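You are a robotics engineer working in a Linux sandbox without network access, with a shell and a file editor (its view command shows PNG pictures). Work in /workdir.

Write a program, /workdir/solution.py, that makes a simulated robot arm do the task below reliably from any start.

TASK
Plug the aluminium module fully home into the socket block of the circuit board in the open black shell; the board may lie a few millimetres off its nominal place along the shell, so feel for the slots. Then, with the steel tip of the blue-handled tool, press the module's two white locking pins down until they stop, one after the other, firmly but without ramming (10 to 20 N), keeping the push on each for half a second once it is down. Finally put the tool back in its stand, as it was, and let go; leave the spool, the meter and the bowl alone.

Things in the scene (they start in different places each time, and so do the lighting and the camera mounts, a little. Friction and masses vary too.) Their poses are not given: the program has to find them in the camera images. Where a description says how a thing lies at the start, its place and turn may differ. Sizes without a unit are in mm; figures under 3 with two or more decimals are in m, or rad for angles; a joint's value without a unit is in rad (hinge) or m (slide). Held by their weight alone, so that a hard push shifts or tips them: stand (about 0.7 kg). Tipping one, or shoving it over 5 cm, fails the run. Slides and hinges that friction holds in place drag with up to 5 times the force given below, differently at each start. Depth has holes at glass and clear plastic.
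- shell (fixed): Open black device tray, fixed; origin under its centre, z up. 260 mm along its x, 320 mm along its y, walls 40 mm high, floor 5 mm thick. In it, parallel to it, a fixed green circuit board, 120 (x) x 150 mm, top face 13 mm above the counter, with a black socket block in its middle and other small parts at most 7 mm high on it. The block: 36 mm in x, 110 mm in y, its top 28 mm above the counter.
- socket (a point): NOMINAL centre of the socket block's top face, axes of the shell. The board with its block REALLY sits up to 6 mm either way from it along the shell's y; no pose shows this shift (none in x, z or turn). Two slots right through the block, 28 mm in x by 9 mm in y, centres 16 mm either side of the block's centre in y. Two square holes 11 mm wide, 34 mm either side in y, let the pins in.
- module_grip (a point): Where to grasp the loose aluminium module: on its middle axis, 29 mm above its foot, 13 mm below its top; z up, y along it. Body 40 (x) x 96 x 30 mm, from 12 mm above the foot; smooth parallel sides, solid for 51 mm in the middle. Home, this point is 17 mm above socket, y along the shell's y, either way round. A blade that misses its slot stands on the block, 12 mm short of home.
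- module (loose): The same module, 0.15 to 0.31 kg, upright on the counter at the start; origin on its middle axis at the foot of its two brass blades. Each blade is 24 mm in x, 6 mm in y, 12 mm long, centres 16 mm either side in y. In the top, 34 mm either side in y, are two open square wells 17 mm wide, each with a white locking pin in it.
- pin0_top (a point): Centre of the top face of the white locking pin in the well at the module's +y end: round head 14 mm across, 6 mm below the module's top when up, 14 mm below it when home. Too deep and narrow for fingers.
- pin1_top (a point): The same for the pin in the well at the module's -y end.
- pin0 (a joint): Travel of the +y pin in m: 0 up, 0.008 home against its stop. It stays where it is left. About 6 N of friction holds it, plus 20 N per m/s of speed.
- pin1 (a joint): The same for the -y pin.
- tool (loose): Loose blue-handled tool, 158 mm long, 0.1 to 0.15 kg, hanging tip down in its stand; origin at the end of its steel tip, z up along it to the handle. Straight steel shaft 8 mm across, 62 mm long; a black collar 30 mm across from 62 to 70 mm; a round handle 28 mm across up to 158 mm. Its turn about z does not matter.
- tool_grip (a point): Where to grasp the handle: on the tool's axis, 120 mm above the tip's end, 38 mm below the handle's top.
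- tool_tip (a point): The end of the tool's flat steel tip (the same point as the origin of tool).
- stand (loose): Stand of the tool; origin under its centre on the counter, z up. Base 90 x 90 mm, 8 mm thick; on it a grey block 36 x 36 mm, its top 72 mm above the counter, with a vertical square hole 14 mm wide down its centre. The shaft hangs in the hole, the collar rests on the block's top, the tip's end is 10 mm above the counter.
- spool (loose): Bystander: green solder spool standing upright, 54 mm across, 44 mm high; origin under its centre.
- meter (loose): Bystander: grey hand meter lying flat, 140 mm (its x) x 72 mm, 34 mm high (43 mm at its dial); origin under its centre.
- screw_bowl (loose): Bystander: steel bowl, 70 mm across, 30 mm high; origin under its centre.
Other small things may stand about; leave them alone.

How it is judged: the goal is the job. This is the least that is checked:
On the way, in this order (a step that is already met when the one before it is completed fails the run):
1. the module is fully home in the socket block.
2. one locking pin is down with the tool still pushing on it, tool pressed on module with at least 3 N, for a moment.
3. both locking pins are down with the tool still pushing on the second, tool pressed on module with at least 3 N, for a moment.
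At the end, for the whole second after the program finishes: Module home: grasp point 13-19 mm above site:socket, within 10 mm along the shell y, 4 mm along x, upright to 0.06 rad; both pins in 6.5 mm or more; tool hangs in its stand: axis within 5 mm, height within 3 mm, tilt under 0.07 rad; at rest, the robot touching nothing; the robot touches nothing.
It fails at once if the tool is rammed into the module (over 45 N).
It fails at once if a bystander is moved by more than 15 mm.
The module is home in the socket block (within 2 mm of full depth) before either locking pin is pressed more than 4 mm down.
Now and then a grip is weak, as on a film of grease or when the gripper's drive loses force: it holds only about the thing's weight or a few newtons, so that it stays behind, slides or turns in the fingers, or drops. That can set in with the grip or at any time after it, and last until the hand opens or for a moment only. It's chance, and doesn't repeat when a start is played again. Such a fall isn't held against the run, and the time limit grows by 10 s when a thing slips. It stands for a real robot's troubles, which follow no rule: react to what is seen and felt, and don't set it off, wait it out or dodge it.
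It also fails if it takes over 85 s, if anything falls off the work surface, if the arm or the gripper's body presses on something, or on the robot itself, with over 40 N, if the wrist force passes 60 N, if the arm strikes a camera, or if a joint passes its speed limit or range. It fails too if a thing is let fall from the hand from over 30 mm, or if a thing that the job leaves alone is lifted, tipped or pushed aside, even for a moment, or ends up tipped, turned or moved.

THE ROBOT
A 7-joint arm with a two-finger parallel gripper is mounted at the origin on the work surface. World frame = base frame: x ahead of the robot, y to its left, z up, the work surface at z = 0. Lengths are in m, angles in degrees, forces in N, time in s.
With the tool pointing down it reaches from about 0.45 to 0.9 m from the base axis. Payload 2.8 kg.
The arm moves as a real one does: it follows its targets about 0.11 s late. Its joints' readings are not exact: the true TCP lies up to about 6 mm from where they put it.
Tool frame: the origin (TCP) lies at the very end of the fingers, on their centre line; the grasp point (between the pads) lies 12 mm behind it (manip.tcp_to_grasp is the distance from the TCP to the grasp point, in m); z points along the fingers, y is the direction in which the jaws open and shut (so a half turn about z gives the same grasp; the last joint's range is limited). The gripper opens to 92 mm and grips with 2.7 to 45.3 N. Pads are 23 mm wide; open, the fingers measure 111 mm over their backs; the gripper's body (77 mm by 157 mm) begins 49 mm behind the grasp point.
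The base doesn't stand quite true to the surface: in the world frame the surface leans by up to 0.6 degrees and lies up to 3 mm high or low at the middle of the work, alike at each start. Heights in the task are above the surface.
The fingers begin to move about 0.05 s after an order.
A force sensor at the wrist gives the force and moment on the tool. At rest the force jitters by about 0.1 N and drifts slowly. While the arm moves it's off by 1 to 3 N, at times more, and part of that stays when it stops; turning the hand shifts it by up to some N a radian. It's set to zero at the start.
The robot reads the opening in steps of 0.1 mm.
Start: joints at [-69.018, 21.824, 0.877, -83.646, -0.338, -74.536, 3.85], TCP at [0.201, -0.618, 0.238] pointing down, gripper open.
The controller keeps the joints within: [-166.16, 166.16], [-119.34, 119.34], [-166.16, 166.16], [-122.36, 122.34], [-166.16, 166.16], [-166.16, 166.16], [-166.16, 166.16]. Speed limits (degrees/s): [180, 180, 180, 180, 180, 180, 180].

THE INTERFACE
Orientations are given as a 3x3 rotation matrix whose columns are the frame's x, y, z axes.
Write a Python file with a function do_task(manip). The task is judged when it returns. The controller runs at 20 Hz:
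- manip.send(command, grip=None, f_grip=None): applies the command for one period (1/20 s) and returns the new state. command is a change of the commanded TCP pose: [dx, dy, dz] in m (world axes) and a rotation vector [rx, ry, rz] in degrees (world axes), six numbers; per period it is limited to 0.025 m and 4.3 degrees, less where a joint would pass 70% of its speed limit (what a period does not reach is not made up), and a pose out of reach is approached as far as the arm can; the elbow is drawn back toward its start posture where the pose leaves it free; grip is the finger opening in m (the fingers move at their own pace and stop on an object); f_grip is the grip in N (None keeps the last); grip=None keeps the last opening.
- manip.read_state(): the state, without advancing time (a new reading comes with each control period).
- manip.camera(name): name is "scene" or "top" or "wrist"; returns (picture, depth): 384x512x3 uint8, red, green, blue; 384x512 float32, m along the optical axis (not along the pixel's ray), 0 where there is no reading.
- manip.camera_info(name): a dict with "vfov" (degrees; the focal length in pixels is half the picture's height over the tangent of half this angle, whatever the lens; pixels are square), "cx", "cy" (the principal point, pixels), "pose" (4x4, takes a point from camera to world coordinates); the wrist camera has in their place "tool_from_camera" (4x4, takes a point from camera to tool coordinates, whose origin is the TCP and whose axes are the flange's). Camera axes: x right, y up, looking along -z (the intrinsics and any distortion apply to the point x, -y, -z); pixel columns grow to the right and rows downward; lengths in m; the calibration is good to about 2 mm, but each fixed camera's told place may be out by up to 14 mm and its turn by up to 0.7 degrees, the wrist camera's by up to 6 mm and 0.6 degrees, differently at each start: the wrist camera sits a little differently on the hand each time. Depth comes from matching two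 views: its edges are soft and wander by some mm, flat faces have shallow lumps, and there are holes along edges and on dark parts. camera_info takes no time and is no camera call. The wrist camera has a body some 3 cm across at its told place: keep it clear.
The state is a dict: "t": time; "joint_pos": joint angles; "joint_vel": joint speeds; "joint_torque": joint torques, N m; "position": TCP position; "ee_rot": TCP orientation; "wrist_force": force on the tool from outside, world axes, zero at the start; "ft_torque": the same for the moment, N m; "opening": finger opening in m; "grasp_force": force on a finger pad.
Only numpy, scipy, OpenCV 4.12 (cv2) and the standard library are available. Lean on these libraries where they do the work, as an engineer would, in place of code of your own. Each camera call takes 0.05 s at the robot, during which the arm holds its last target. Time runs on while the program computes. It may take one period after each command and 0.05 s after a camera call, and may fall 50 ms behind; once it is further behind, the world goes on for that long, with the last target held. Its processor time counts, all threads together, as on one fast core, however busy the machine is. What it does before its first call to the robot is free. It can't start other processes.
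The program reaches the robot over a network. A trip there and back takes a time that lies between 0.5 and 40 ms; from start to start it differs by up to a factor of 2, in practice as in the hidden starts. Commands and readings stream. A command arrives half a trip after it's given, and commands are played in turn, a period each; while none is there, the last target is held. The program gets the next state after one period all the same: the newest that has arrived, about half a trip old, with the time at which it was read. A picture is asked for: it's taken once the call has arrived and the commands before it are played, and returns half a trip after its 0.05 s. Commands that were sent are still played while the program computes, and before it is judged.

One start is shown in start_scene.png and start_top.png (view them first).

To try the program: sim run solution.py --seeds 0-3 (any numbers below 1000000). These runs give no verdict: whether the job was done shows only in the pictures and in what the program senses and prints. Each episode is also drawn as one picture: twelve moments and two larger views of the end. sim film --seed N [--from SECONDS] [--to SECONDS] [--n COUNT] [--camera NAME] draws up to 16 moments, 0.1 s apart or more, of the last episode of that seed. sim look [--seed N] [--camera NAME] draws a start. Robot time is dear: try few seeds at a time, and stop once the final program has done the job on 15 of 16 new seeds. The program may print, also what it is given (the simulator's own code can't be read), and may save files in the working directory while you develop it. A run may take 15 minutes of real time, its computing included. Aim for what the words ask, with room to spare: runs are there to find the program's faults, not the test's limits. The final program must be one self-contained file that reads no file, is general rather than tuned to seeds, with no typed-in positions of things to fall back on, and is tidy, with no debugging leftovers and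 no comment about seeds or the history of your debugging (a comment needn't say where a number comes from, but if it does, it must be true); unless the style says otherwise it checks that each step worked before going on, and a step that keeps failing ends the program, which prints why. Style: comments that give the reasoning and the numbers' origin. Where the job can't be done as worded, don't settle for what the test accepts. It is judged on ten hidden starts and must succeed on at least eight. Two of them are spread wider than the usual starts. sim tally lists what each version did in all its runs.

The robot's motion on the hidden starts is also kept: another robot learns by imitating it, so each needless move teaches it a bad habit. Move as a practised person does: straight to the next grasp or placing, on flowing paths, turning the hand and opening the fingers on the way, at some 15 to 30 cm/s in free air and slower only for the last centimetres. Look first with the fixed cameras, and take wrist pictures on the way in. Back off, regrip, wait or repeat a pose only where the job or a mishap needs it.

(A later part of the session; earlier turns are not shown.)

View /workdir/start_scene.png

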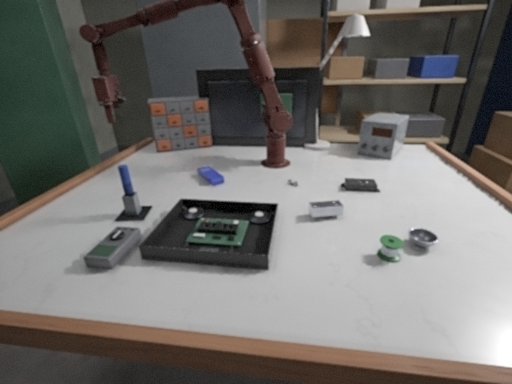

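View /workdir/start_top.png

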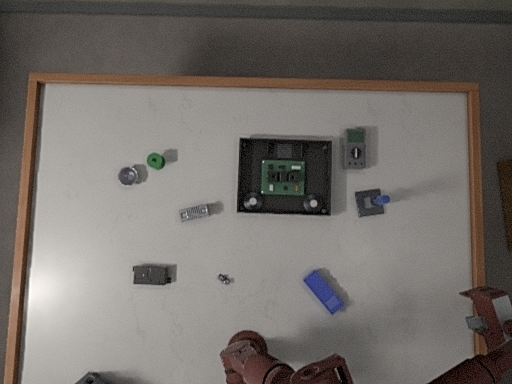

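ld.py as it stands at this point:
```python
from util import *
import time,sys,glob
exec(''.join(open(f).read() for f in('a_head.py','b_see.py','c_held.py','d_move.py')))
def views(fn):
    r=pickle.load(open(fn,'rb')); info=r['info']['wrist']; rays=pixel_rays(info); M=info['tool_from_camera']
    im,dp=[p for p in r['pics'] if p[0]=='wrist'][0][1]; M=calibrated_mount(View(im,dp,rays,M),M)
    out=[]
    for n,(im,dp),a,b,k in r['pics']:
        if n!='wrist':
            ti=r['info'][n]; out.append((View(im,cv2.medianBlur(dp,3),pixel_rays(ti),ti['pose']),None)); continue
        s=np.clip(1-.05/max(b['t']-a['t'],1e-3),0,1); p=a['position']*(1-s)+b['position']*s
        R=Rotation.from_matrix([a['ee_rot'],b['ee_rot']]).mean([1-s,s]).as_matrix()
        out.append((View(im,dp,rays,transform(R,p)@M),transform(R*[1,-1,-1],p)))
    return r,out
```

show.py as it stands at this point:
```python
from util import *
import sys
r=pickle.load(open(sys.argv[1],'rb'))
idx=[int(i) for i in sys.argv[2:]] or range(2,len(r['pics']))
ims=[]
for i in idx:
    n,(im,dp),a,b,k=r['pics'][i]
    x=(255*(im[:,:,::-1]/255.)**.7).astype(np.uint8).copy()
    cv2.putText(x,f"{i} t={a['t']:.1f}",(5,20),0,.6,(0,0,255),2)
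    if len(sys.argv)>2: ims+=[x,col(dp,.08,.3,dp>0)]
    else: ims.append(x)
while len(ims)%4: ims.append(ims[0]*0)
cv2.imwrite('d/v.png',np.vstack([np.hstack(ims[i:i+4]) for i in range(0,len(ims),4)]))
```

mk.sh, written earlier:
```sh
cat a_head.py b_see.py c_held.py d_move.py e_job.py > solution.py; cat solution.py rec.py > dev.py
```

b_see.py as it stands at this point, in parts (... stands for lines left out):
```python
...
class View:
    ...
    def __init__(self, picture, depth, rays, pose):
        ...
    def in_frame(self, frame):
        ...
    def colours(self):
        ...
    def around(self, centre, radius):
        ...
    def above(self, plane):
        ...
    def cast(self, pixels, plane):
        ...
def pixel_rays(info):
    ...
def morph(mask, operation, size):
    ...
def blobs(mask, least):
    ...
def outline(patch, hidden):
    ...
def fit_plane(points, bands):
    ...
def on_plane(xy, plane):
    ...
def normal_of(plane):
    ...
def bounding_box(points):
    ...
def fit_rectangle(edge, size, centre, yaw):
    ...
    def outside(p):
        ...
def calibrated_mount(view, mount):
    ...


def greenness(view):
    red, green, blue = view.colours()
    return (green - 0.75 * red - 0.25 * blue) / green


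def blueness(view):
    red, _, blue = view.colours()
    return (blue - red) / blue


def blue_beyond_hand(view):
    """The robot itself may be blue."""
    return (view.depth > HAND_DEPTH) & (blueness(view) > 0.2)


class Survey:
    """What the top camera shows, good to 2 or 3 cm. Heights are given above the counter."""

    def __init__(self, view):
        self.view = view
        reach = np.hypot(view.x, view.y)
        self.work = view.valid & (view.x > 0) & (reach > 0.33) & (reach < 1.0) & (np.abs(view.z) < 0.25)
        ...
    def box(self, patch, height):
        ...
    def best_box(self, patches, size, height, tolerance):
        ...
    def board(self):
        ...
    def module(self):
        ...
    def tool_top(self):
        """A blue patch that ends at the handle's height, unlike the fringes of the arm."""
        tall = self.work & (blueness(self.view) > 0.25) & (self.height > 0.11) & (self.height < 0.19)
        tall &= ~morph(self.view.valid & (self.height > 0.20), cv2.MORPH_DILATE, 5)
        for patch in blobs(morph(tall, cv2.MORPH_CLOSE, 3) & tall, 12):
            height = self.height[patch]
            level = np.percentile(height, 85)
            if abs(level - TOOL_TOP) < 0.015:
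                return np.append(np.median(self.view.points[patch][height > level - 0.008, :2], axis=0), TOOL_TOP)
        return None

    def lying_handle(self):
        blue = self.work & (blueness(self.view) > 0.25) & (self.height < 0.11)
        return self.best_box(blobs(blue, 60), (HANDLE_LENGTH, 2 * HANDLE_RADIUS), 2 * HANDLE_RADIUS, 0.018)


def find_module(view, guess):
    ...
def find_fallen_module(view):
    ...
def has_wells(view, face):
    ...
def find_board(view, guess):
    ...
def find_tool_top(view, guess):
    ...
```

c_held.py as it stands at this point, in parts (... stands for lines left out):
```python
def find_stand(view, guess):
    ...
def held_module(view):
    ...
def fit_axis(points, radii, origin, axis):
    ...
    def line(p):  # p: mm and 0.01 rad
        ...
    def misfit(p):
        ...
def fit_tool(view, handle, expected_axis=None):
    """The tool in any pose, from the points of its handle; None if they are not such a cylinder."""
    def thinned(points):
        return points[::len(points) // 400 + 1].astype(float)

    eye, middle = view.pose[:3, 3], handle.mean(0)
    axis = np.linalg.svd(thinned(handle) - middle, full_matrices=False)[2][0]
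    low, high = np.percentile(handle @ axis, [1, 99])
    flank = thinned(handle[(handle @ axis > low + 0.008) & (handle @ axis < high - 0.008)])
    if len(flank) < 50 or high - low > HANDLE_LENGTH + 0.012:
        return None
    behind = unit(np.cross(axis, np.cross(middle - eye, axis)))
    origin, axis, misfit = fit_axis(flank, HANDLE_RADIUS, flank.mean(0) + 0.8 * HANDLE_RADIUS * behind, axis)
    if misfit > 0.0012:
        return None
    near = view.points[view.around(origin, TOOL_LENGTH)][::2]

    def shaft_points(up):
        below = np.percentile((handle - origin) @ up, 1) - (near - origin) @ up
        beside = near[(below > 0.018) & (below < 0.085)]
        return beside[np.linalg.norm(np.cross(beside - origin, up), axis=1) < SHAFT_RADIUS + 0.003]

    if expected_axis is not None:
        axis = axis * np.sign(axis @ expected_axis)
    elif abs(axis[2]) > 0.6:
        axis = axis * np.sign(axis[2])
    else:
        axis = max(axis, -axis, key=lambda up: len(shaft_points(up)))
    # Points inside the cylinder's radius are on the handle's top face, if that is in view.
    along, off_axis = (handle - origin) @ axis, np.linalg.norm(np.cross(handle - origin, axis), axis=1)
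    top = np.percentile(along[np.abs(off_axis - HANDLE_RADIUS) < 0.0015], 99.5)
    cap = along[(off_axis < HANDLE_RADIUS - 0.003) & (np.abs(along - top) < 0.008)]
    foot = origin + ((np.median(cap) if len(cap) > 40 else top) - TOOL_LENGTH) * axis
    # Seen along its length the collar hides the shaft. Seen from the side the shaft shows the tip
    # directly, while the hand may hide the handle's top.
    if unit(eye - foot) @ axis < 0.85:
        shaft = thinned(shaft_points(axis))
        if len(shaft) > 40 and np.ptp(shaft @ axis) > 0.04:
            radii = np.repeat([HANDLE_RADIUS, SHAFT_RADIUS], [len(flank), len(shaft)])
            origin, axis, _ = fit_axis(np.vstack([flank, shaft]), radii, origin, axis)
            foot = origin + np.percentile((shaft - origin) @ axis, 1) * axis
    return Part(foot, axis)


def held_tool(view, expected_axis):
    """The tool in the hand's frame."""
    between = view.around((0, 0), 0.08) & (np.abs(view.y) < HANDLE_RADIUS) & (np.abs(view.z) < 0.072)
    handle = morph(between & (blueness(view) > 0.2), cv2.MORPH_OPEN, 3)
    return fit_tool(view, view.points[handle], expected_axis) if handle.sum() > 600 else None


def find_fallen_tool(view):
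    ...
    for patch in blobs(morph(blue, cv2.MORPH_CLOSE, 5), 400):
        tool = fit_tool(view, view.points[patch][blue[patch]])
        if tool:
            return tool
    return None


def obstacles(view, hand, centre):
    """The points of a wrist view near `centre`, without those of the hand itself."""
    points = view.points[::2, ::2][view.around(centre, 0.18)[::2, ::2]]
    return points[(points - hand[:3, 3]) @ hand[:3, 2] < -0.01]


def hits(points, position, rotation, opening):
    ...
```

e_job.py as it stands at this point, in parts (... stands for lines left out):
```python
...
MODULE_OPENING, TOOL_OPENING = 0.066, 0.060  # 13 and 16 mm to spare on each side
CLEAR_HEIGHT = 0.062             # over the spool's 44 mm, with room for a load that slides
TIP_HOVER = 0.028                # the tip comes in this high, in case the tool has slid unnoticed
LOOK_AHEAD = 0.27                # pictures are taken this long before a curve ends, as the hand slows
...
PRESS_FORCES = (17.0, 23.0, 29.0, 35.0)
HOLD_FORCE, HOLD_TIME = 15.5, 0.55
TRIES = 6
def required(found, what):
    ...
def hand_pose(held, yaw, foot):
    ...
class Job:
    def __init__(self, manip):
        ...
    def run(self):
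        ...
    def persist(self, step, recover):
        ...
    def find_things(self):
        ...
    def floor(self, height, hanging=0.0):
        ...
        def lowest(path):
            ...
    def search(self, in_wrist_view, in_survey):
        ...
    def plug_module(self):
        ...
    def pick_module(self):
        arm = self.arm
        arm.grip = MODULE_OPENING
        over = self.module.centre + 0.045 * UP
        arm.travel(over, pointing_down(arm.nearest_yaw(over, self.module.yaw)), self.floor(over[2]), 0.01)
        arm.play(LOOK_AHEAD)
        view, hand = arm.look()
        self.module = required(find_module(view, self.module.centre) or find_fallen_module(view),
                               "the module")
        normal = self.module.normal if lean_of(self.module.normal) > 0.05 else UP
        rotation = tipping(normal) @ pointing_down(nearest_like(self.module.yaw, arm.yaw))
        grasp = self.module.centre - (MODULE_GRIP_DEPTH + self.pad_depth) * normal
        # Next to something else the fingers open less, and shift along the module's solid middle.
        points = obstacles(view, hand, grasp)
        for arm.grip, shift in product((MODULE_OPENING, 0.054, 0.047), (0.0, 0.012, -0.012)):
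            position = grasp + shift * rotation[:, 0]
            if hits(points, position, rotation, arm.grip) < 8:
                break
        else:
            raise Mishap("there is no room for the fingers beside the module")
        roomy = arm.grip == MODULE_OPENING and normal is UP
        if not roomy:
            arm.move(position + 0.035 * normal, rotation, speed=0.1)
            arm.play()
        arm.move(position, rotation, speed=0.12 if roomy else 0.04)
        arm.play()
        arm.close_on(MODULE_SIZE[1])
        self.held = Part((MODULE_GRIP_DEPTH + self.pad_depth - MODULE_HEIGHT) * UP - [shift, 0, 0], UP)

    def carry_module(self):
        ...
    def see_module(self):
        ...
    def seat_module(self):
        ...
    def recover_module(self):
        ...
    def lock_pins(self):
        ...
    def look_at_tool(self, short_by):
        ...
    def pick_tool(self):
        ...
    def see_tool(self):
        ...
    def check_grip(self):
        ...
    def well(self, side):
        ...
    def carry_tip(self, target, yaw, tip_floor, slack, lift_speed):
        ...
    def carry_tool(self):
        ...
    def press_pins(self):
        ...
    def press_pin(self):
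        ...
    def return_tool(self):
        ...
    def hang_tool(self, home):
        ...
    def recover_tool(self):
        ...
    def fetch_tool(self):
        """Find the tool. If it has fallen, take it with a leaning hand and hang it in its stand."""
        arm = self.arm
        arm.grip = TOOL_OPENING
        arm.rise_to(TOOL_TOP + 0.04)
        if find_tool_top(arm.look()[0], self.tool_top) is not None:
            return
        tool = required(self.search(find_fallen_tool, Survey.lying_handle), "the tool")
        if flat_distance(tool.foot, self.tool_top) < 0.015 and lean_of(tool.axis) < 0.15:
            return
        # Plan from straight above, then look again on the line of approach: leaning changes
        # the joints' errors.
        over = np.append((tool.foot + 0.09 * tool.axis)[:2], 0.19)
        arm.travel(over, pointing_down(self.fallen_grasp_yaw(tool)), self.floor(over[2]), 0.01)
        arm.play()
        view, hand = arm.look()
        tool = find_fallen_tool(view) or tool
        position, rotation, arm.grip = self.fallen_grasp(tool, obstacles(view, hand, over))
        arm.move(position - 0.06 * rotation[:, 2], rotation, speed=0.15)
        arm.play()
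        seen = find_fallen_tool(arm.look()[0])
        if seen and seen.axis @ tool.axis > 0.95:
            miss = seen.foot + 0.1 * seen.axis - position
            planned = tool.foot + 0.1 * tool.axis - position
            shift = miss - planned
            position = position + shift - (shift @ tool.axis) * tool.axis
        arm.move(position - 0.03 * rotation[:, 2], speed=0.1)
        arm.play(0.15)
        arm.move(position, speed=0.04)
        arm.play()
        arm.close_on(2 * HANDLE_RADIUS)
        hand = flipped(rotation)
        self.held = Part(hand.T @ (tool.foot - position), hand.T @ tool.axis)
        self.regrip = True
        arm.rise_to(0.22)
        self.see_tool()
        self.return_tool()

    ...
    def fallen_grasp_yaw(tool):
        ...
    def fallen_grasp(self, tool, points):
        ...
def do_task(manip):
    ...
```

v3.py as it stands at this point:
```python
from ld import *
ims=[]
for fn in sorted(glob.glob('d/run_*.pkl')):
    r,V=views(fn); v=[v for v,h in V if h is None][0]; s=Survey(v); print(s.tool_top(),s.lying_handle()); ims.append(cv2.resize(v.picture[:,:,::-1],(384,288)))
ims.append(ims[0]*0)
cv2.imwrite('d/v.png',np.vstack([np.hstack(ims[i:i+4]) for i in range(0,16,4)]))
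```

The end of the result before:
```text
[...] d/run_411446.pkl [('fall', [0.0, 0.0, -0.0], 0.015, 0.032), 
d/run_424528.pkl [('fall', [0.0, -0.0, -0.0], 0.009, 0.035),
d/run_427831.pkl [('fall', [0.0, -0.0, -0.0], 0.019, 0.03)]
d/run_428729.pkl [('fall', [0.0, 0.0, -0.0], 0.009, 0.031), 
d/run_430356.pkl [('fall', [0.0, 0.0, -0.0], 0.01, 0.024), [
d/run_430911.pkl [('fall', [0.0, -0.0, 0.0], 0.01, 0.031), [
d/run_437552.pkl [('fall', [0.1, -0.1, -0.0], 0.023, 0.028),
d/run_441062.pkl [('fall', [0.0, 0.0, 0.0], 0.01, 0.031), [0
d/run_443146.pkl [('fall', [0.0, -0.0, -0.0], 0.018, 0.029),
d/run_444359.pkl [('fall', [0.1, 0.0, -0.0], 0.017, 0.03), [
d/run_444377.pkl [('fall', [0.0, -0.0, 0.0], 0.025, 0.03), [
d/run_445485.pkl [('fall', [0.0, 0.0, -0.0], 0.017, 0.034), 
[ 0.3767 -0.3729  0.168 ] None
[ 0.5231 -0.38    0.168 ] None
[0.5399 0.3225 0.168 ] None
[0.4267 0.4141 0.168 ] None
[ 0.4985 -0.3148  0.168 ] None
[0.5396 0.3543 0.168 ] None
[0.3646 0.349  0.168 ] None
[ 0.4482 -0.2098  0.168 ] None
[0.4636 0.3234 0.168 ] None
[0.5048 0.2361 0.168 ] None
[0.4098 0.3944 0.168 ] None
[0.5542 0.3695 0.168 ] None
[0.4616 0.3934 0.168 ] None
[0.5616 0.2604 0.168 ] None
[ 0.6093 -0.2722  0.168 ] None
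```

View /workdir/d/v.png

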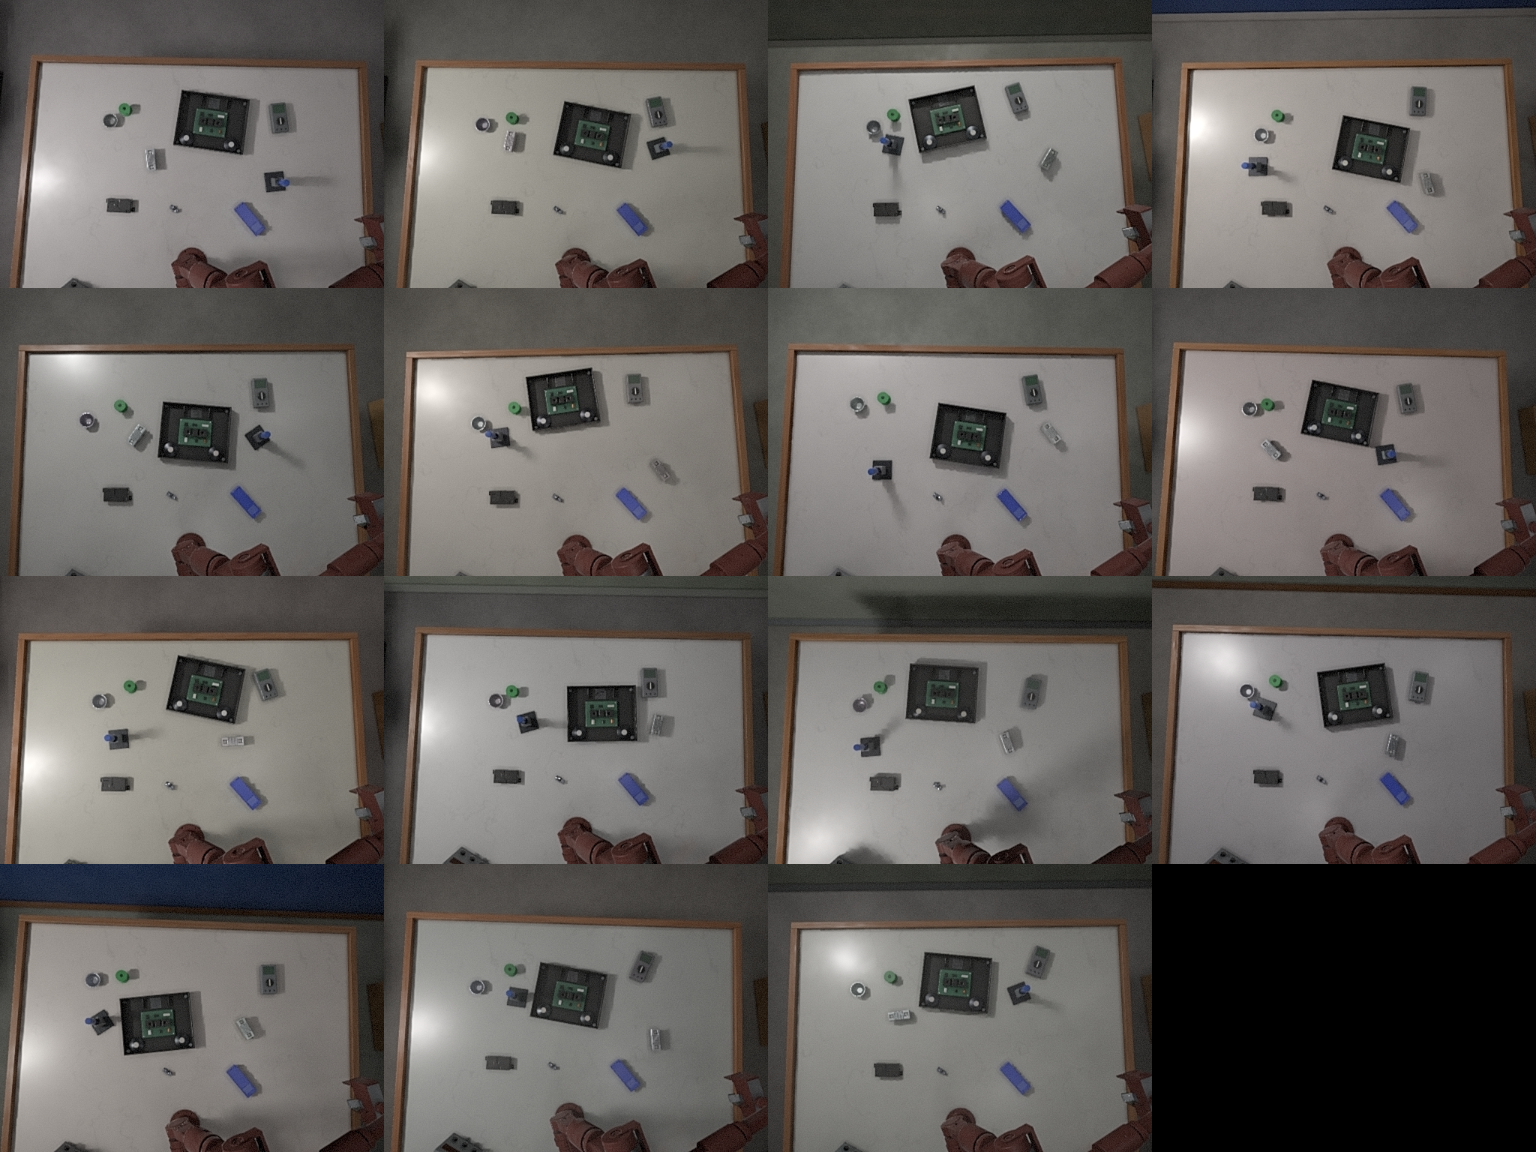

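```bash
cd /workdir; sed -i 's|"""The robot itself may be blue."""|"""Leaves out the hand, whose darkest pixels take any colour from noise."""|; s|"""A blue patch that ends at the handle.s height, unlike the fringes of the arm."""|"""A blue patch that ends at the height of the handle, away from the fringes of the arm."""|' b_see.py
cat > inj.py <<'E'
_FAULT = _FAULTS.pop(0)
_s0 = _Rec.send
def _send(s, c, grip=None, f_grip=None):
    st = s.m.read_state(); kind, when = _FAULT[:2]
    width = .04 if kind[-1] == "M" else .027
    if not hasattr(s, "t0") and abs(st["opening"] - width) < .002 and st["grasp_force"] > 20: s.t0 = st["t"]; s.on = True
    dt = st["t"] - s.t0 - when if hasattr(s, "t0") else -1
    if dt >= 0 and s.on:
        if grip > width + .005: s.on = False
        elif kind.startswith("drop"):
            if dt < .25: grip = width + .003
        else: f_grip = 2.7
    out = _s0(s, c, grip, f_grip)
    if kind.startswith("grease") and dt >= 0 and s.on: out = dict(out, grasp_force=45.)
    return out
_Rec.send = _send
E
cat > fr.sh <<'E'
# usage: fr.sh seed kind when
(cat dev.py; echo "_FAULTS=[('$2',$3)]"; cat inj.py) > inj_$1.py; sim run inj_$1.py --seeds $1; rm inj_$1.py
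E
sh mk.sh; sim run dev.py --seeds 15-16; sh fr.sh 17 dropT 1.9; sh fr.sh 18 dropM 1.2; sh fr.sh 19 greaseT 1.5
```

```text
seed 15: ran (12.57 s)
  peaks (forces smoothed over 0.04 s; joint_speed as a share of its limit): {'wrist_N': 1.36, 'joint_speed': 0.32}
  printed:
    3.8 s: there is no room for the fingers beside the module
    5.3 s: there is no room for the fingers beside the module
    6.8 s: there is no room for the fingers beside the module
    8.3 s: there is no room for the fingers beside the module
    9.7 s: there is no room for the fingers beside the module
    Giving up: there is no room for the fingers beside the module
    saved 423997
seed 16: ran (13.55 s, 0.05 s of it while the program computed)
  peaks (forces smoothed over 0.04 s; joint_speed as a share of its limit): {'wrist_N': 1.26, 'joint_speed': 0.13}
  printed:
    4.3 s: there is no room for the fingers beside the module
    5.9 s: there is no room for the fingers beside the module
    7.4 s: there is no room for the fingers beside the module
    9.0 s: there is no room for the fingers beside the module
    10.6 s: there is no room for the fingers beside the module
    Giving up: there is no room for the fingers beside the module
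    saved 409448
seed 15 drawn, picture: /workdir/pics/film_30_15.png
seed 16 drawn, picture: /workdir/pics/film_30_16.png
2 run
seed 17: ran (31.37 s, 0.11 s of it while the program computed)
  peaks (forces smoothed over 0.04 s; joint_speed as a share of its limit): {'wrist_N': 42.7, 'joint_speed': 0.52}
  printed:
    14.4 s: the grip gave way
    14.7 s: it slipped out of the fingers
    17.1 s: cannot see the tool
    19.2 s: cannot see the tool
    26.1 s: the hand bumped into something
    Giving up: cannot see the tool
    saved 448890
    push9 True over-lowest 3.8 t8.1
seed 17 drawn, picture: /workdir/pics/film_31_17.png
1 run
seed 18: ran (11.46 s)
  peaks (forces smoothed over 0.04 s; joint_speed as a share of its limit): {'wrist_N': 1.15, 'joint_speed': 0.13}
  printed:
    2.4 s: there is no room for the fingers beside the module
    3.9 s: there is no room for the fingers beside the module
    5.5 s: there is no room for the fingers beside the module
    7.0 s: there is no room for the fingers beside the module
    8.5 s: there is no room for the fingers beside the module
    Giving up: there is no room for the fingers beside the module
    saved 428593
seed 18 drawn, picture: /workdir/pics/film_32_18.png
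1 run
seed 19: ran (15.57 s)
  peaks (forces smoothed over 0.04 s; joint_speed as a share of its limit): {'wrist_N': 1.4, 'joint_speed': 0.4}
  printed:
    4.5 s: there is no room for the fingers beside the module
    8.3 s: there is no room for the fingers beside the module
    9.8 s: there is no room for the fingers beside the module
    11.2 s: there is no room for the fingers beside the module
    12.7 s: there is no room for the fingers beside the module
    Giving up: there is no room for the fingers beside the module
    saved 447767
seed 19 drawn, picture: /workdir/pics/film_33_19.png
1 run
```

```bash
cd /workdir; cat > v3.py <<'E'
from ld import *
for k in(423997,409448,428593,447767):
    r,V=views(f'd/run_{k}.pkl'); v,h=V[2]; f=find_fallen_module(v)
    R=pointing_down(nearest_like(f.yaw,bearing(h[:3,0]))); p=f.centre-.0245*UP
    P=obstacles(v,h,p); Q=(P-p)@flipped(R); print(hits(P,p,R,.066),Q[Q[:,2]>.03][:6].round(3).tolist(),h[2,3])
E
python3 v3.py; python3 show.py d/run_448890.pkl
```

View /workdir/d/v.png

```text
23 [[0.006, 0.041, 0.058], [0.013, 0.035, 0.074], [0.015, 0.033, 0.08], [0.013, -0.057, 0.07], [0.011, -0.06, 0.066], [-0.004, -0.071, 0.034]] 0.10633007194501257
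13 [[-0.017, -0.055, 0.077], [-0.017, -0.057, 0.079], [-0.024, -0.056, 0.064], [-0.013, 0.03, 0.077], [-0.019, -0.052, 0.077], [-0.026, -0.063, 0.065]] 0.1049646515873831
12 [[0.007, 0.033, 0.083], [0.01, -0.045, 0.085], [0.003, -0.046, 0.071], [0.008, -0.042, 0.086], [0.004, 0.04, 0.086], [0.006, -0.043, 0.082]] 0.10933900418007911
23 [[-0.005, 0.048, 0.065], [-0.004, 0.046, 0.071], [-0.013, 0.056, 0.055], [0.005, -0.038, 0.078], [0.004, -0.04, 0.077], [-0.021, 0.062, 0.043]] 0.10605555405913435
```

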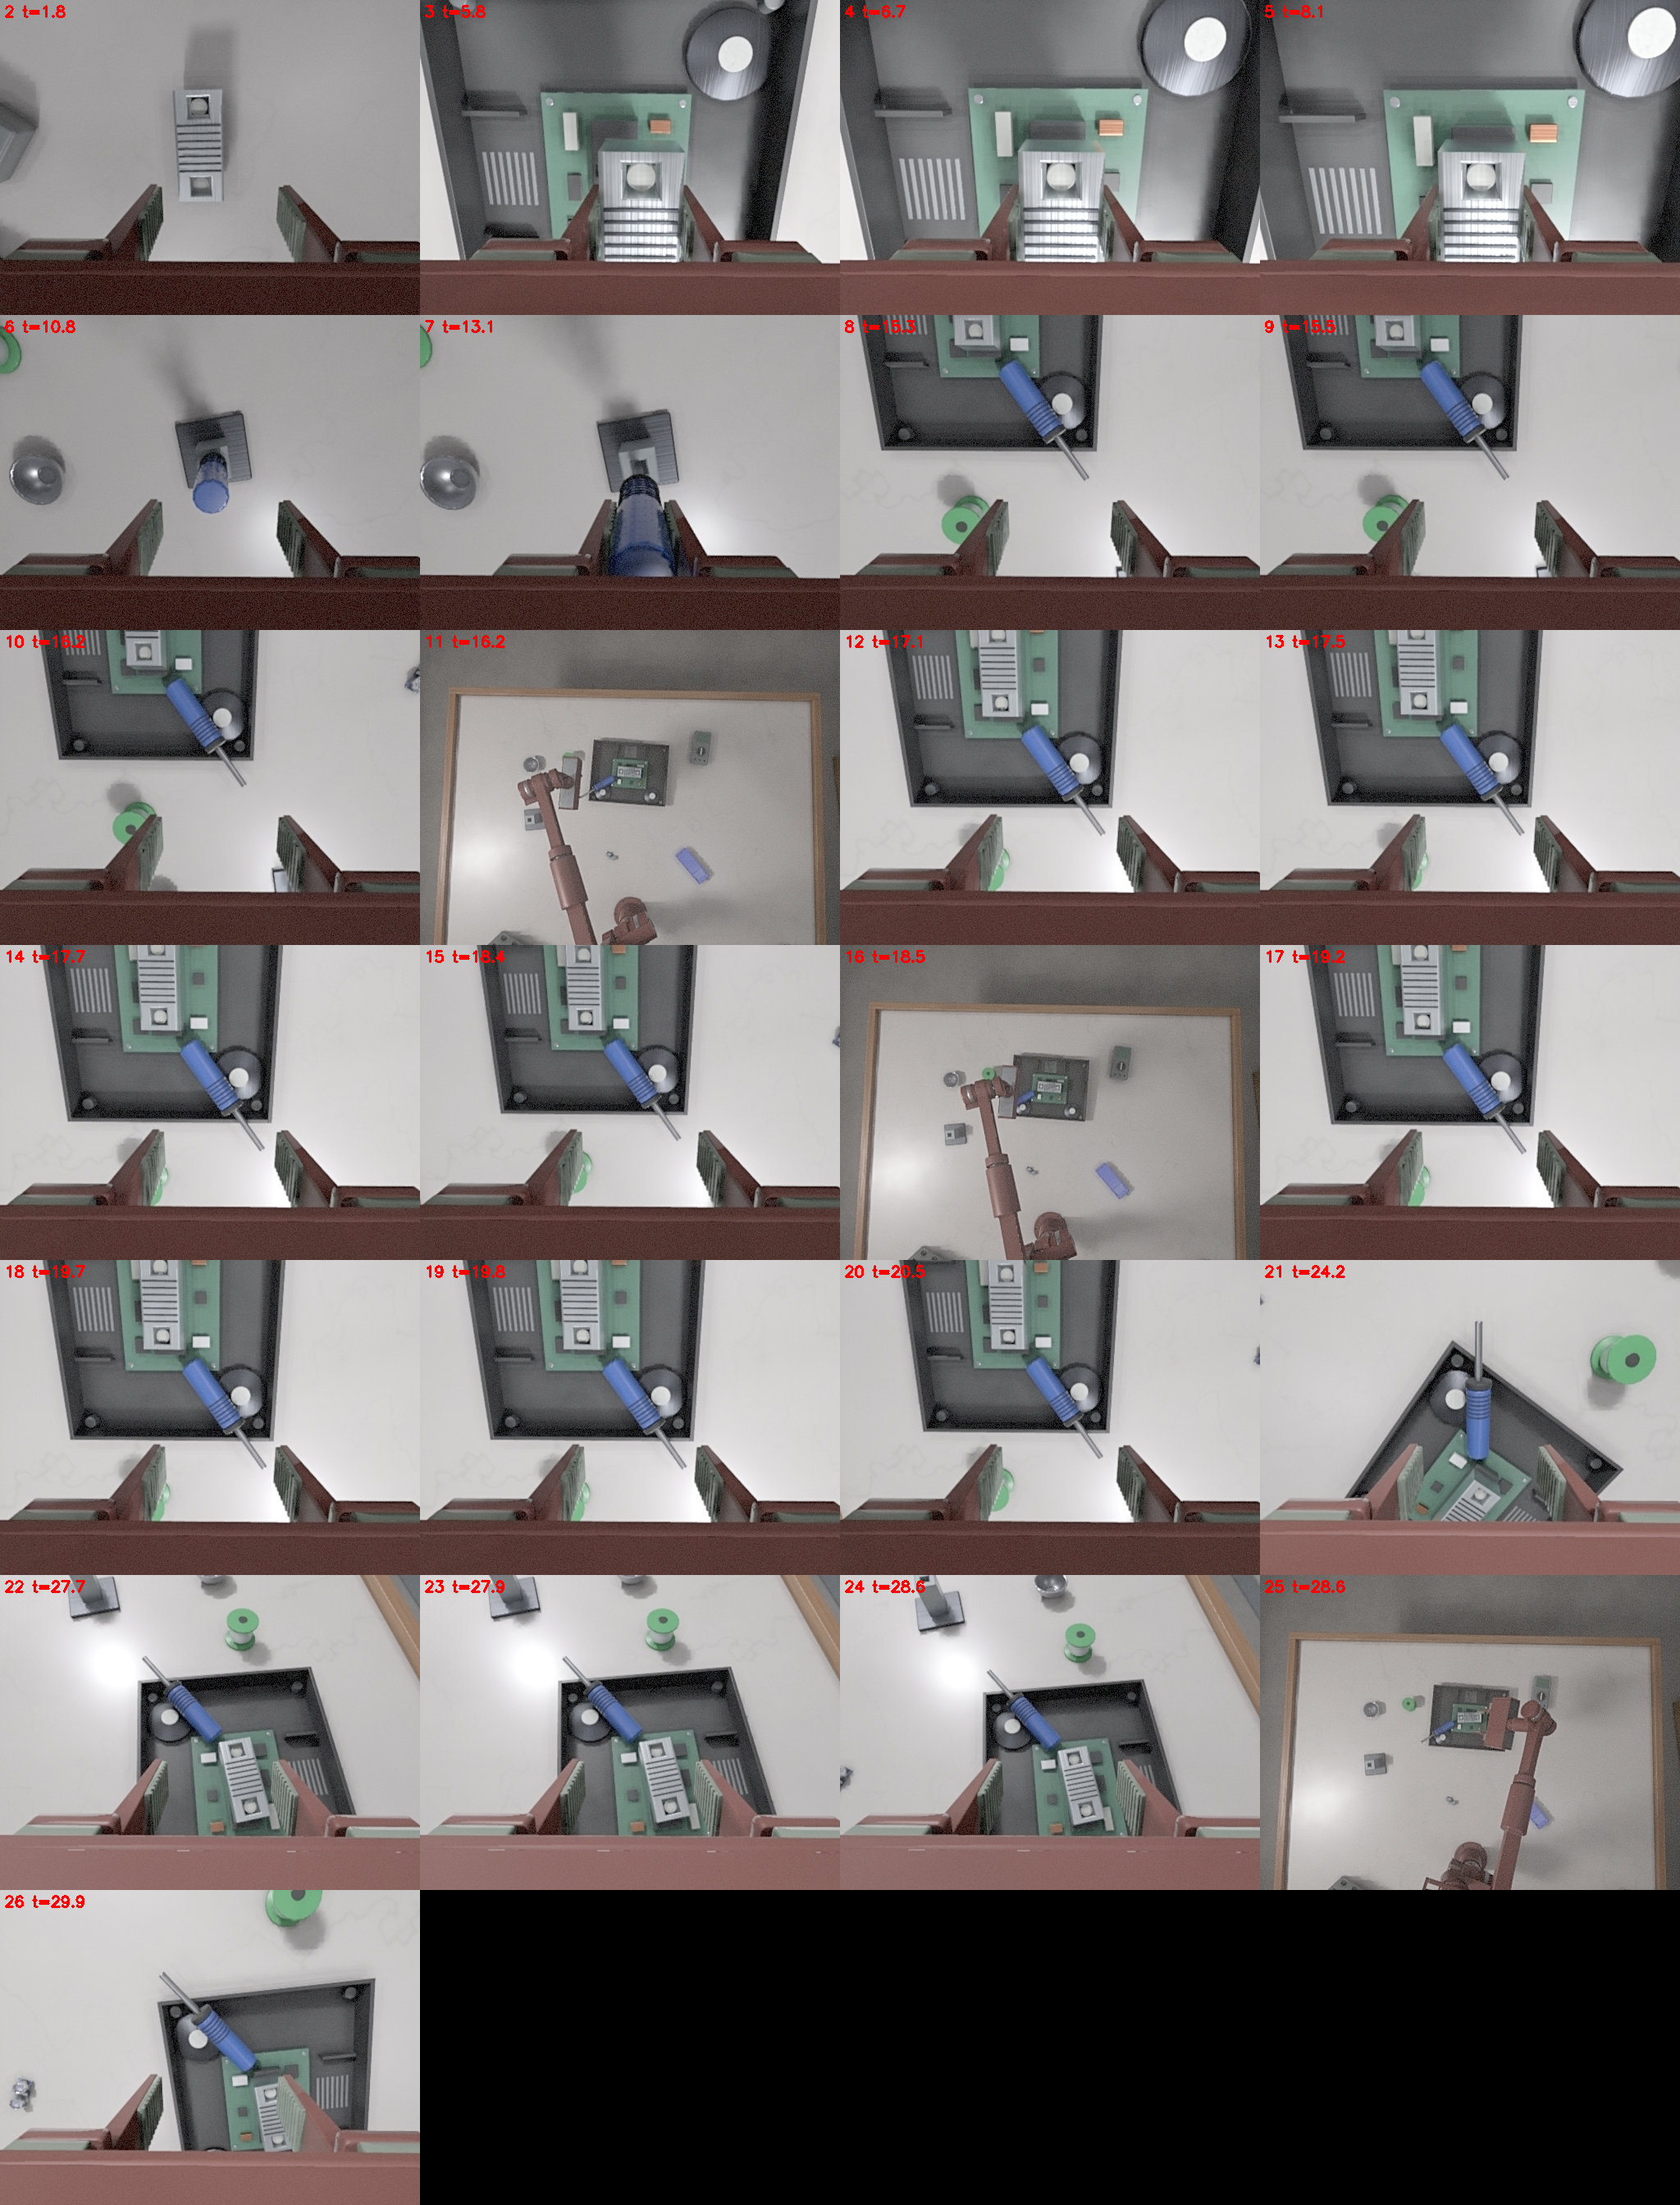

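```bash
cd /workdir; cp d/run_448890.pkl d/drop17.pkl; cat > v3.py <<'E'
from ld import *
r,V=views('d/drop17.pkl')
for i in(8,10,12,20,21,22,26):
    view=V[i][0]; print(i,find_fallen_tool(view))
    blue = morph(blue_beyond_hand(view), cv2.MORPH_OPEN, 3)
    for patch in blobs(morph(blue, cv2.MORPH_CLOSE, 5), 400):
        handle=view.points[patch][blue[patch]]; eye, middle = view.pose[:3, 3], handle.mean(0)
        axis = np.linalg.svd(handle - middle, full_matrices=False)[2][0]
        low, high = np.percentile(handle @ axis, [1, 99]); flank = (handle[(handle @ axis > low + 0.008) & (handle @ axis < high - 0.008)])[::3].astype(float)
        behind = unit(np.cross(axis, np.cross(middle - eye, axis)))
        print('   ',len(handle),high-low,axis,fit_axis(flank, HANDLE_RADIUS, flank.mean(0) + 0.8 * HANDLE_RADIUS * behind, axis))
p=np.array(r['pics'][0][2]['position'])
for i,(c,g,f,s) in enumerate(r['log']):
    p=p+c[:3]
    if 21<s['t']<27 and i%3==0: print('%.2f'%s['t'],p.round(3),s['position'].round(3),c[3:].round(1),s['ee_rot'][:,2].round(2),s['joint_pos'].round(),s['wrist_force'].round())
E
python3 v3.py
```

```text
8 None
    3684 0.1128411490470171 [-0.5063  0.799   0.3244] (array([0.543 , 0.1093, 0.0285]), array([-0.5252,  0.8343,  0.1675]), np.float64(0.0006489642831318186))
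10 None
    3210 0.11587568104267118 [-0.5346  0.7815  0.3215] (array([0.5435, 0.1081, 0.0283]), array([-0.5283,  0.8339,  0.1597]), np.float64(0.0006530355136376582))
12 None
    3152 0.10605808272957801 [-0.5013  0.8136  0.2945] (array([0.5413, 0.1117, 0.0292]), array([-0.5268,  0.8331,  0.1685]), np.float64(0.0006404660365377668))
20 Part(foot=array([0.4787, 0.2092, 0.0477]), axis=array([ 0.5321, -0.8308, -0.1635]))
    2644 0.09975288271903997 [-0.4942  0.818   0.2944] (array([0.5404, 0.113 , 0.0288]), array([-0.5273,  0.833 ,  0.1674]), np.float64(0.0006539398058252945))
21 Part(foot=array([ 0.5806,  0.1283, -0.0047]), axis=array([-0.1946, -0.9808,  0.0102]))
    3023 0.11150475293397905 [ 0.503  -0.806  -0.3119] (array([0.5417, 0.1121, 0.0294]), array([ 0.5314, -0.8298, -0.1706]), np.float64(0.0005528711309952032))
    404 0.05823855958878993 [0.2025 0.9793 0.0035] (array([ 0.5549,  0.0003, -0.0033]), array([ 0.2119,  0.9772, -0.0144]), np.float64(0.0008306549061982261))
22 None
    2559 0.10252667665481568 [ 0.4984 -0.8302 -0.2496] (array([0.5408, 0.1121, 0.0275]), array([ 0.5361, -0.8261, -0.1739]), np.float64(0.0007733348122919894))
26 None
    2738 0.11221475251019003 [ 0.4927 -0.8166 -0.3008] (array([0.5406, 0.111 , 0.0295]), array([ 0.5284, -0.8323, -0.1673]), np.float64(0.0006157525703935387))
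21.15 [0.532 0.126 0.237] [0.533 0.124 0.242] [0.  0.  3.6] [ 0.  0. -1.] [ 20.  11.  -3. -98.   1. -71.  96.] [ 1. -2.  1.]
21.30 [0.531 0.126 0.236] [0.533 0.125 0.242] [0.  0.  3.6] [ 0.  0. -1.] [ 19.  10.  -2. -98.   0. -71.  85.] [-1. -1. -0.]
21.45 [0.53  0.127 0.236] [0.532 0.125 0.241] [0.  0.  3.6] [ 0.  0. -1.] [ 18.  10.  -1. -98.   0. -71.  75.] [-0.  1.  1.]
21.60 [0.53  0.127 0.235] [0.531 0.125 0.241] [0.  0.  3.6] [ 0.  0. -1.] [ 18.  10.  -0. -99.   0. -71.  64.] [ 0. -0.  0.]
21.75 [0.53  0.128 0.235] [0.531 0.126 0.241] [0.  0.  3.6] [ 0.  0. -1.] [ 17.  10.   1. -99.  -0. -71.  53.] [-2. -0. -0.]
21.90 [0.529 0.128 0.235] [0.531 0.127 0.24 ] [0.  0.  3.6] [ 0.  0. -1.] [ 17.  10.   1. -99.  -0. -71.  43.] [-1.  1. -0.]
22.05 [0.529 0.129 0.235] [0.53  0.127 0.24 ] [0.  0.  3.6] [ 0.  0. -1.] [ 16.  10.   2. -99.  -0. -71.  32.] [-1.  0. -0.]
22.20 [0.529 0.13  0.235] [0.53  0.128 0.24 ] [0.  0.  3.6] [ 0.  0. -1.] [ 15.  10.   3. -99.  -0. -71.  22.] [0. 0. 0.]
22.35 [0.528 0.13  0.235] [0.53  0.128 0.24 ] [0.  0.  3.6] [ 0.  0. -1.] [ 15.   9.   3. -99.  -1. -71.  11.] [-0. -0.  1.]
22.50 [0.528 0.131 0.235] [0.529 0.129 0.24 ] [0.  0.  3.6] [ 0.  0. -1.] [ 15.   9.   4. -99.  -1. -71.   0.] [-0. -2.  1.]
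22.65 [0.528 0.131 0.235] [0.529 0.129 0.24 ] [0.  0.  3.6] [ 0.  0. -1.] [ 14.   9.   4. -99.  -1. -71. -10.] [ 1.  0. -0.]
22.80 [0.527 0.132 0.235] [0.529 0.13  0.24 ] [0.  0.  3.6] [ 0.  0. -1.] [  14.    9.    5. -100.   -1.  -71.  -21.] [0. 0. 0.]
22.95 [0.527 0.132 0.235] [0.528 0.131 0.24 ] [0.  0.  3.6] [ 0.  0. -1.] [  13.    9.    5. -100.   -1.  -71.  -32.] [-0. -0. -0.]
23.10 [0.527 0.133 0.235] [0.528 0.131 0.24 ] [0.  0.  3.6] [ 0.  0. -1.] [  13.    9.    6. -100.   -1.  -71.  -42.] [-1.  1. -1.]
23.25 [0.527 0.134 0.235] [0.528 0.132 0.24 ] [0.  0.  3.6] [ 0.  0. -1.] [  13.    9.    6. -100.   -1.  -71.  -53.] [ 1. -1.  1.]
23.40 [0.526 0.134 0.235] [0.528 0.132 0.24 ] [0.  0.  3.6] [ 0.  0. -1.] [  13.    9.    6. -100.   -1.  -71.  -64.] [1. 0. 2.]
23.55 [0.526 0.135 0.23 ] [0.527 0.133 0.24 ] [0.  0.  3.6] [ 0.  0. -1.] [  12.    9.    7. -100.   -1.  -71.  -74.] [-2. -1. -1.]
23.70 [0.526 0.135 0.216] [0.527 0.134 0.235] [0.  0.  3.4] [ 0.01  0.   -1.  ] [  12.    9.    7. -101.   -1.  -70.  -85.] [ 0. -1. -0.]
23.85 [0.525 0.136 0.198] [0.527 0.134 0.22 ] [0.  0.  1.8] [ 0.01  0.   -1.  ] [  12.    9.    7. -102.   -1.  -68.  -95.] [ 0. -1.  0.]
24.00 [0.525 0.136 0.186] [0.527 0.134 0.203] [0.  0.  0.3] [ 0.01  0.   -1.  ] [  12.   10.    7. -103.   -1.  -66. -101.] [ 0. -0. -0.]
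24.15 [0.525 0.136 0.184] [0.526 0.134 0.192] [0. 0. 0.] [ 0.  0. -1.] [  13.   11.    7. -104.   -1.  -65. -103.] [ 1. -0. -0.]
24.38 [0.526 0.136 0.183] [0.526 0.134 0.188] [ 0.1  0.  -0.1] [ 0. -0. -1.] [  13.   11.    6. -104.   -1.  -65. -103.] [ 0. -0.  0.]
24.52 [0.527 0.13  0.179] [0.525 0.133 0.186] [ 0.6  0.3 -0.7] [-0.  0. -1.] [  13.   11.    6. -104.   -1.  -65. -103.] [ 0. -0.  0.]
24.68 [0.529 0.116 0.168] [0.525 0.127 0.179] [ 1.1  0.6 -1.3] [-0.02  0.03 -1.  ] [  13.   12.    5. -104.    1.  -65. -104.] [-0. -0.  1.]
24.82 [0.531 0.099 0.154] [0.528 0.113 0.168] [ 1.2  0.5 -1.4] [-0.04  0.08 -1.  ] [  11.   13.    4. -104.    5.  -64. -105.] [ 0. -1.  2.]
24.98 [0.533 0.082 0.139] [0.531 0.095 0.153] [ 1.2  0.4 -1.4] [-0.06  0.15 -0.99] [   8.   15.    2. -104.    9.  -64. -107.] [ 1. -1.  1.]
25.12 [0.535 0.065 0.125] [0.535 0.078 0.14 ] [ 1.3  0.3 -1.4] [-0.07  0.21 -0.97] [   5.   16.    1. -104.   14.  -63. -109.] [1. 0. 2.]
25.27 [0.537 0.048 0.11 ] [0.537 0.061 0.126] [ 1.3  0.3 -1.4] [-0.07  0.28 -0.96] [   1.   18.    1. -104.   18.  -63. -112.] [ 0. -2.  1.]
25.43 [0.539 0.031 0.095] [0.539 0.043 0.111] [ 1.3  0.2 -1.4] [-0.06  0.34 -0.94] [  -2.   20.    0. -104.   23.  -62. -114.] [ 0. -0.  1.]
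25.57 [0.541 0.014 0.081] [0.541 0.026 0.096] [ 1.3  0.1 -1.4] [-0.04  0.41 -0.91] [  -6.   21.    0. -105.   27.  -62. -117.] [ 1. -1.  1.]
25.73 [ 0.543 -0.003  0.066] [0.543 0.008 0.081] [ 1.3 -0.  -1.4] [-0.01  0.47 -0.88] [ -10.   23.    0. -105.   32.  -61. -119.] [ 1. -1.  2.]
25.88 [ 0.545 -0.02   0.051] [ 0.544 -0.01   0.066] [ 1.3 -0.1 -1.4] [ 0.03  0.53 -0.85] [ -14.   25.    0. -106.   36.  -61. -122.] [-2. -1.  1.]
26.02 [ 0.546 -0.033  0.04 ] [ 0.547 -0.02   0.058] [ 0.8 -0.1 -0.9] [ 0.07  0.6  -0.8 ] [ -18.   27.    1. -106.   41.  -62. -126.] [-8.  8. 31.]
26.18 [ 0.547 -0.018  0.054] [ 0.551 -0.026  0.058] [0. 0. 0.] [ 0.11  0.62 -0.78] [ -20.   27.    2. -106.   44.  -61. -126.] [-0.  0. 12.]
26.32 [ 0.547 -0.018  0.054] [ 0.55  -0.02   0.059] [0. 0. 0.] [ 0.11  0.62 -0.78] [ -20.   27.    2. -107.   44.  -61. -126.] [-1.  4.  9.]
26.48 [ 0.547 -0.018  0.055] [ 0.549 -0.018  0.059] [0. 0. 0.] [ 0.11  0.62 -0.78] [ -20.   27.    2. -107.   44.  -61. -126.] [-4.  2. 13.]
26.62 [ 0.547 -0.018  0.063] [ 0.547 -0.018  0.06 ] [0. 0. 0.] [ 0.11  0.62 -0.78] [ -21.   27.    3. -107.   44.  -61. -125.] [-2.  3.  6.]
26.77 [ 0.547 -0.018  0.084] [ 0.546 -0.023  0.067] [0. 0. 0.] [ 0.11  0.61 -0.78] [ -21.   26.    3. -107.   43.  -62. -124.] [ 1.  1. -1.]
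26.93 [ 0.547 -0.018  0.11 ] [ 0.545 -0.023  0.09 ] [0. 0. 0.] [ 0.11  0.61 -0.78] [ -21.   24.    3. -107.   42.  -64. -122.] [-1.  1. -0.]
```

```bash
cd /workdir; python3 - <<'E'
s=open('b_see.py').read()
a=s.index('def blueness'); b=s.index('class Survey:')
s=s[:a]+'''def is_blue(view, share=0.2):
    """Near-black pixels take any hue from noise, so blue must also lead red by some grey levels."""
    red, _, blue = view.colours()
    return view.valid & (blue - red > share * blue) & (blue - red > 10)


'''+s[b:]
s=s.replace('(blueness(self.view) > 0.25)','is_blue(self.view, 0.25)').replace('blue_beyond_hand(view)','is_blue(view)')
open('b_see.py','w').write(s)
s=open('c_held.py').read()
s=s.replace('(blueness(view) > 0.2)','is_blue(view)').replace('blue_beyond_hand(view)','is_blue(view, 0.3)')
s=s.replace('''    if len(flank) < 50 or high - low > HANDLE_LENGTH + 0.012:''','''    if len(flank) < 50:''')
s=s.replace('''    if misfit > 0.0012:
        return None
''','''    off_axis = np.linalg.norm(np.cross(handle - origin, axis), axis=1)
    skin = handle[np.abs(off_axis - HANDLE_RADIUS) < 0.0015]
    if misfit > 0.0012 or not 0.04 < np.ptp(np.percentile(skin @ axis, [1, 99])) < HANDLE_LENGTH + 0.008:
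        return None
    if np.ptp(np.percentile(skin @ np.cross(axis, behind), [2, 98])) < HANDLE_RADIUS:
        return None  # a narrow strip fits any cylinder
''')
s=s.replace("below = np.percentile((handle - origin) @ up, 1)","below = np.percentile((skin - origin) @ up, 1)")
s=s.replace('''    along, off_axis = (handle - origin) @ axis, np.linalg.norm(np.cross(handle - origin, axis), axis=1)
    top = np.percentile(along[np.abs(off_axis - HANDLE_RADIUS) < 0.0015], 99.5)
''','''    along, top = (handle - origin) @ axis, np.percentile((skin - origin) @ axis, 99.5)
''')
a=s.index('def obstacles'); b=s.index('def hits')
s=s[:a]+'''def obstacles(view, centre):
    """The points of a wrist view near `centre`, without the hand and its soft fringe."""
    hand = morph(view.valid & (view.depth < HAND_DEPTH), cv2.MORPH_DILATE, 11)
    return view.points[::2, ::2][(view.around(centre, 0.18) & ~hand)[::2, ::2]]


'''+s[b:]
open('c_held.py','w').write(s)
s=open('e_job.py').read()
s=s.replace('obstacles(view, hand, ','obstacles(view, ').replace('''        view, hand = arm.look()
        self.module = req''','''        view, _ = arm.look()
        self.module = req''').replace('''        view, hand = arm.look()
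        tool = find''','''        view, _ = arm.look()
        tool = find''')
open('e_job.py','w').write(s)
E
sh mk.sh; cat > v3.py <<'E'
from ld import *
r,V=views('d/drop17.pkl')
for i in(8,10,12,20,21,22,26): print(i,find_fallen_tool(V[i][0]))
for fn in sorted(glob.glob('d/run_*.pkl')):
    r,V=views(fn); v,h=V[2]; f=find_fallen_module(v)
    R=pointing_down(nearest_like(f.yaw,bearing(h[:3,0]))); p=f.centre-.0245*UP
    s=Survey([v for v,h in V if h is None][0]); t=s.tool_top()
    o=[]
    for (v2,h2),pic in zip(V,r['pics']):
        if h2 is None: continue
        if pic[2]['grasp_force']>1 and pic[2]['opening']<.03: o.append(round(held_tool(v2.in_frame(h2),UP).foot[2]*1e3,1).item())
        elif flat_distance(h2[:3,3],t)<.04 and h2[2,3]>.18: k=find_fallen_tool(v2); o.append((find_tool_top(v2,t) is not None,k and k.foot.round(3).tolist()))
    print(fn,[hits(obstacles(v,p),p,R,w) for w in(.066,.054,.047)],o)
E
python3 v3.py
```

```text
8 None
10 None
12 Part(foot=array([0.4785, 0.2104, 0.0484]), axis=array([ 0.5305, -0.8322, -0.1614]))
20 Part(foot=array([0.4782, 0.2101, 0.0479]), axis=array([ 0.5323, -0.8311, -0.1612]))
21 None
22 Part(foot=array([0.4781, 0.2097, 0.0474]), axis=array([ 0.5332, -0.8292, -0.1678]))
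26 None
d/run_398289.pkl [np.int64(0), np.int64(0), np.int64(0)] [(True, [0.365, -0.371, 0.005]), -107.6, -107.7, -107.5, -107.4, -107.6, (True, [0.371, -0.374, 0.005])]
d/run_406200.pkl [np.int64(0), np.int64(0), np.int64(2)] [(True, [0.527, -0.386, 0.004]), -107.8, -107.8, -107.5, -107.6, -107.8, (True, [0.527, -0.387, 0.003])]
d/run_407785.pkl [np.int64(0), np.int64(0), np.int64(0)] [(True, None), -107.1, -107.1, -106.9, -106.8, -107.1, (True, [0.541, 0.3, 0.007])]
d/run_409448.pkl [np.int64(0), np.int64(0), np.int64(3)] []
d/run_411446.pkl [np.int64(0), np.int64(0), np.int64(1)] [(True, [0.44, 0.412, 0.008]), -106.2, -106.2, -106.0, -106.0, -106.3, (True, [0.442, 0.413, 0.008])]
d/run_423997.pkl [np.int64(0), np.int64(0), np.int64(0)] []
d/run_424528.pkl [np.int64(0), np.int64(0), np.int64(0)] [(True, [0.498, -0.32, 0.004]), -107.0, -107.0, -106.8, -106.8, -107.0, (True, [0.501, -0.321, 0.004])]
d/run_427831.pkl [np.int64(0), np.int64(0), np.int64(1)] []
d/run_428593.pkl [np.int64(0), np.int64(0), np.int64(2)] []
d/run_428729.pkl [np.int64(0), np.int64(0), np.int64(3)] [(True, [0.36, 0.341, 0.009])]
d/run_430356.pkl [np.int64(0), np.int64(0), np.int64(3)] [(True, [0.43, -0.217, 0.006]), -107.4, -107.5, -107.2, -107.3, -107.4, (True, [0.433, -0.216, 0.005])]
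d/run_430911.pkl [np.int64(0), np.int64(0), np.int64(1)] [(True, [0.447, 0.318, 0.008]), -107.5, -107.7, -107.3, -107.6, -107.3, -107.5, (True, [0.453, 0.319, 0.008])]
d/run_437552.pkl [np.int64(0), np.int64(0), np.int64(1)] [(True, [0.501, 0.243, 0.008]), -107.5, -107.5, -107.3, -107.3, -107.5, (True, [0.504, 0.243, 0.008])]
d/run_441062.pkl [np.int64(0), np.int64(0), np.int64(3)] [(True, None), -106.9, -112.4, -112.2, -112.2, -112.4, (True, None)]
d/run_443146.pkl [np.int64(0), np.int64(0), np.int64(2)] [(True, [0.545, 0.344, 0.009]), -107.7, -107.7, -107.4, -107.4, -107.7, (True, None)]
d/run_444359.pkl [np.int64(0), np.int64(0), np.int64(0)] [(True, [0.459, 0.395, 0.009]), -107.2, -107.2, -107.0, -107.0, -107.3, (True, [0.457, 0.393, 0.008])]
d/run_444377.pkl [np.int64(0), np.int64(0), np.int64(4)] [(True, [0.553, 0.258, 0.007]), -107.4, -107.4, -107.2, -107.2, -107.5, (True, [0.555, 0.259, 0.007])]
d/run_445485.pkl [np.int64(0), np.int64(0), np.int64(3)] [(True, [0.595, -0.289, 0.004]), -107.5, -107.6, -107.3, -107.3, -107.5, (True, [0.594, -0.288, 0.004])]
d/run_447767.pkl [np.int64(0), np.int64(0), np.int64(5)] []
d/run_448890.pkl [np.int64(0), np.int64(0), np.int64(3)] [(True, [0.387, 0.408, 0.009]), -107.1]
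```

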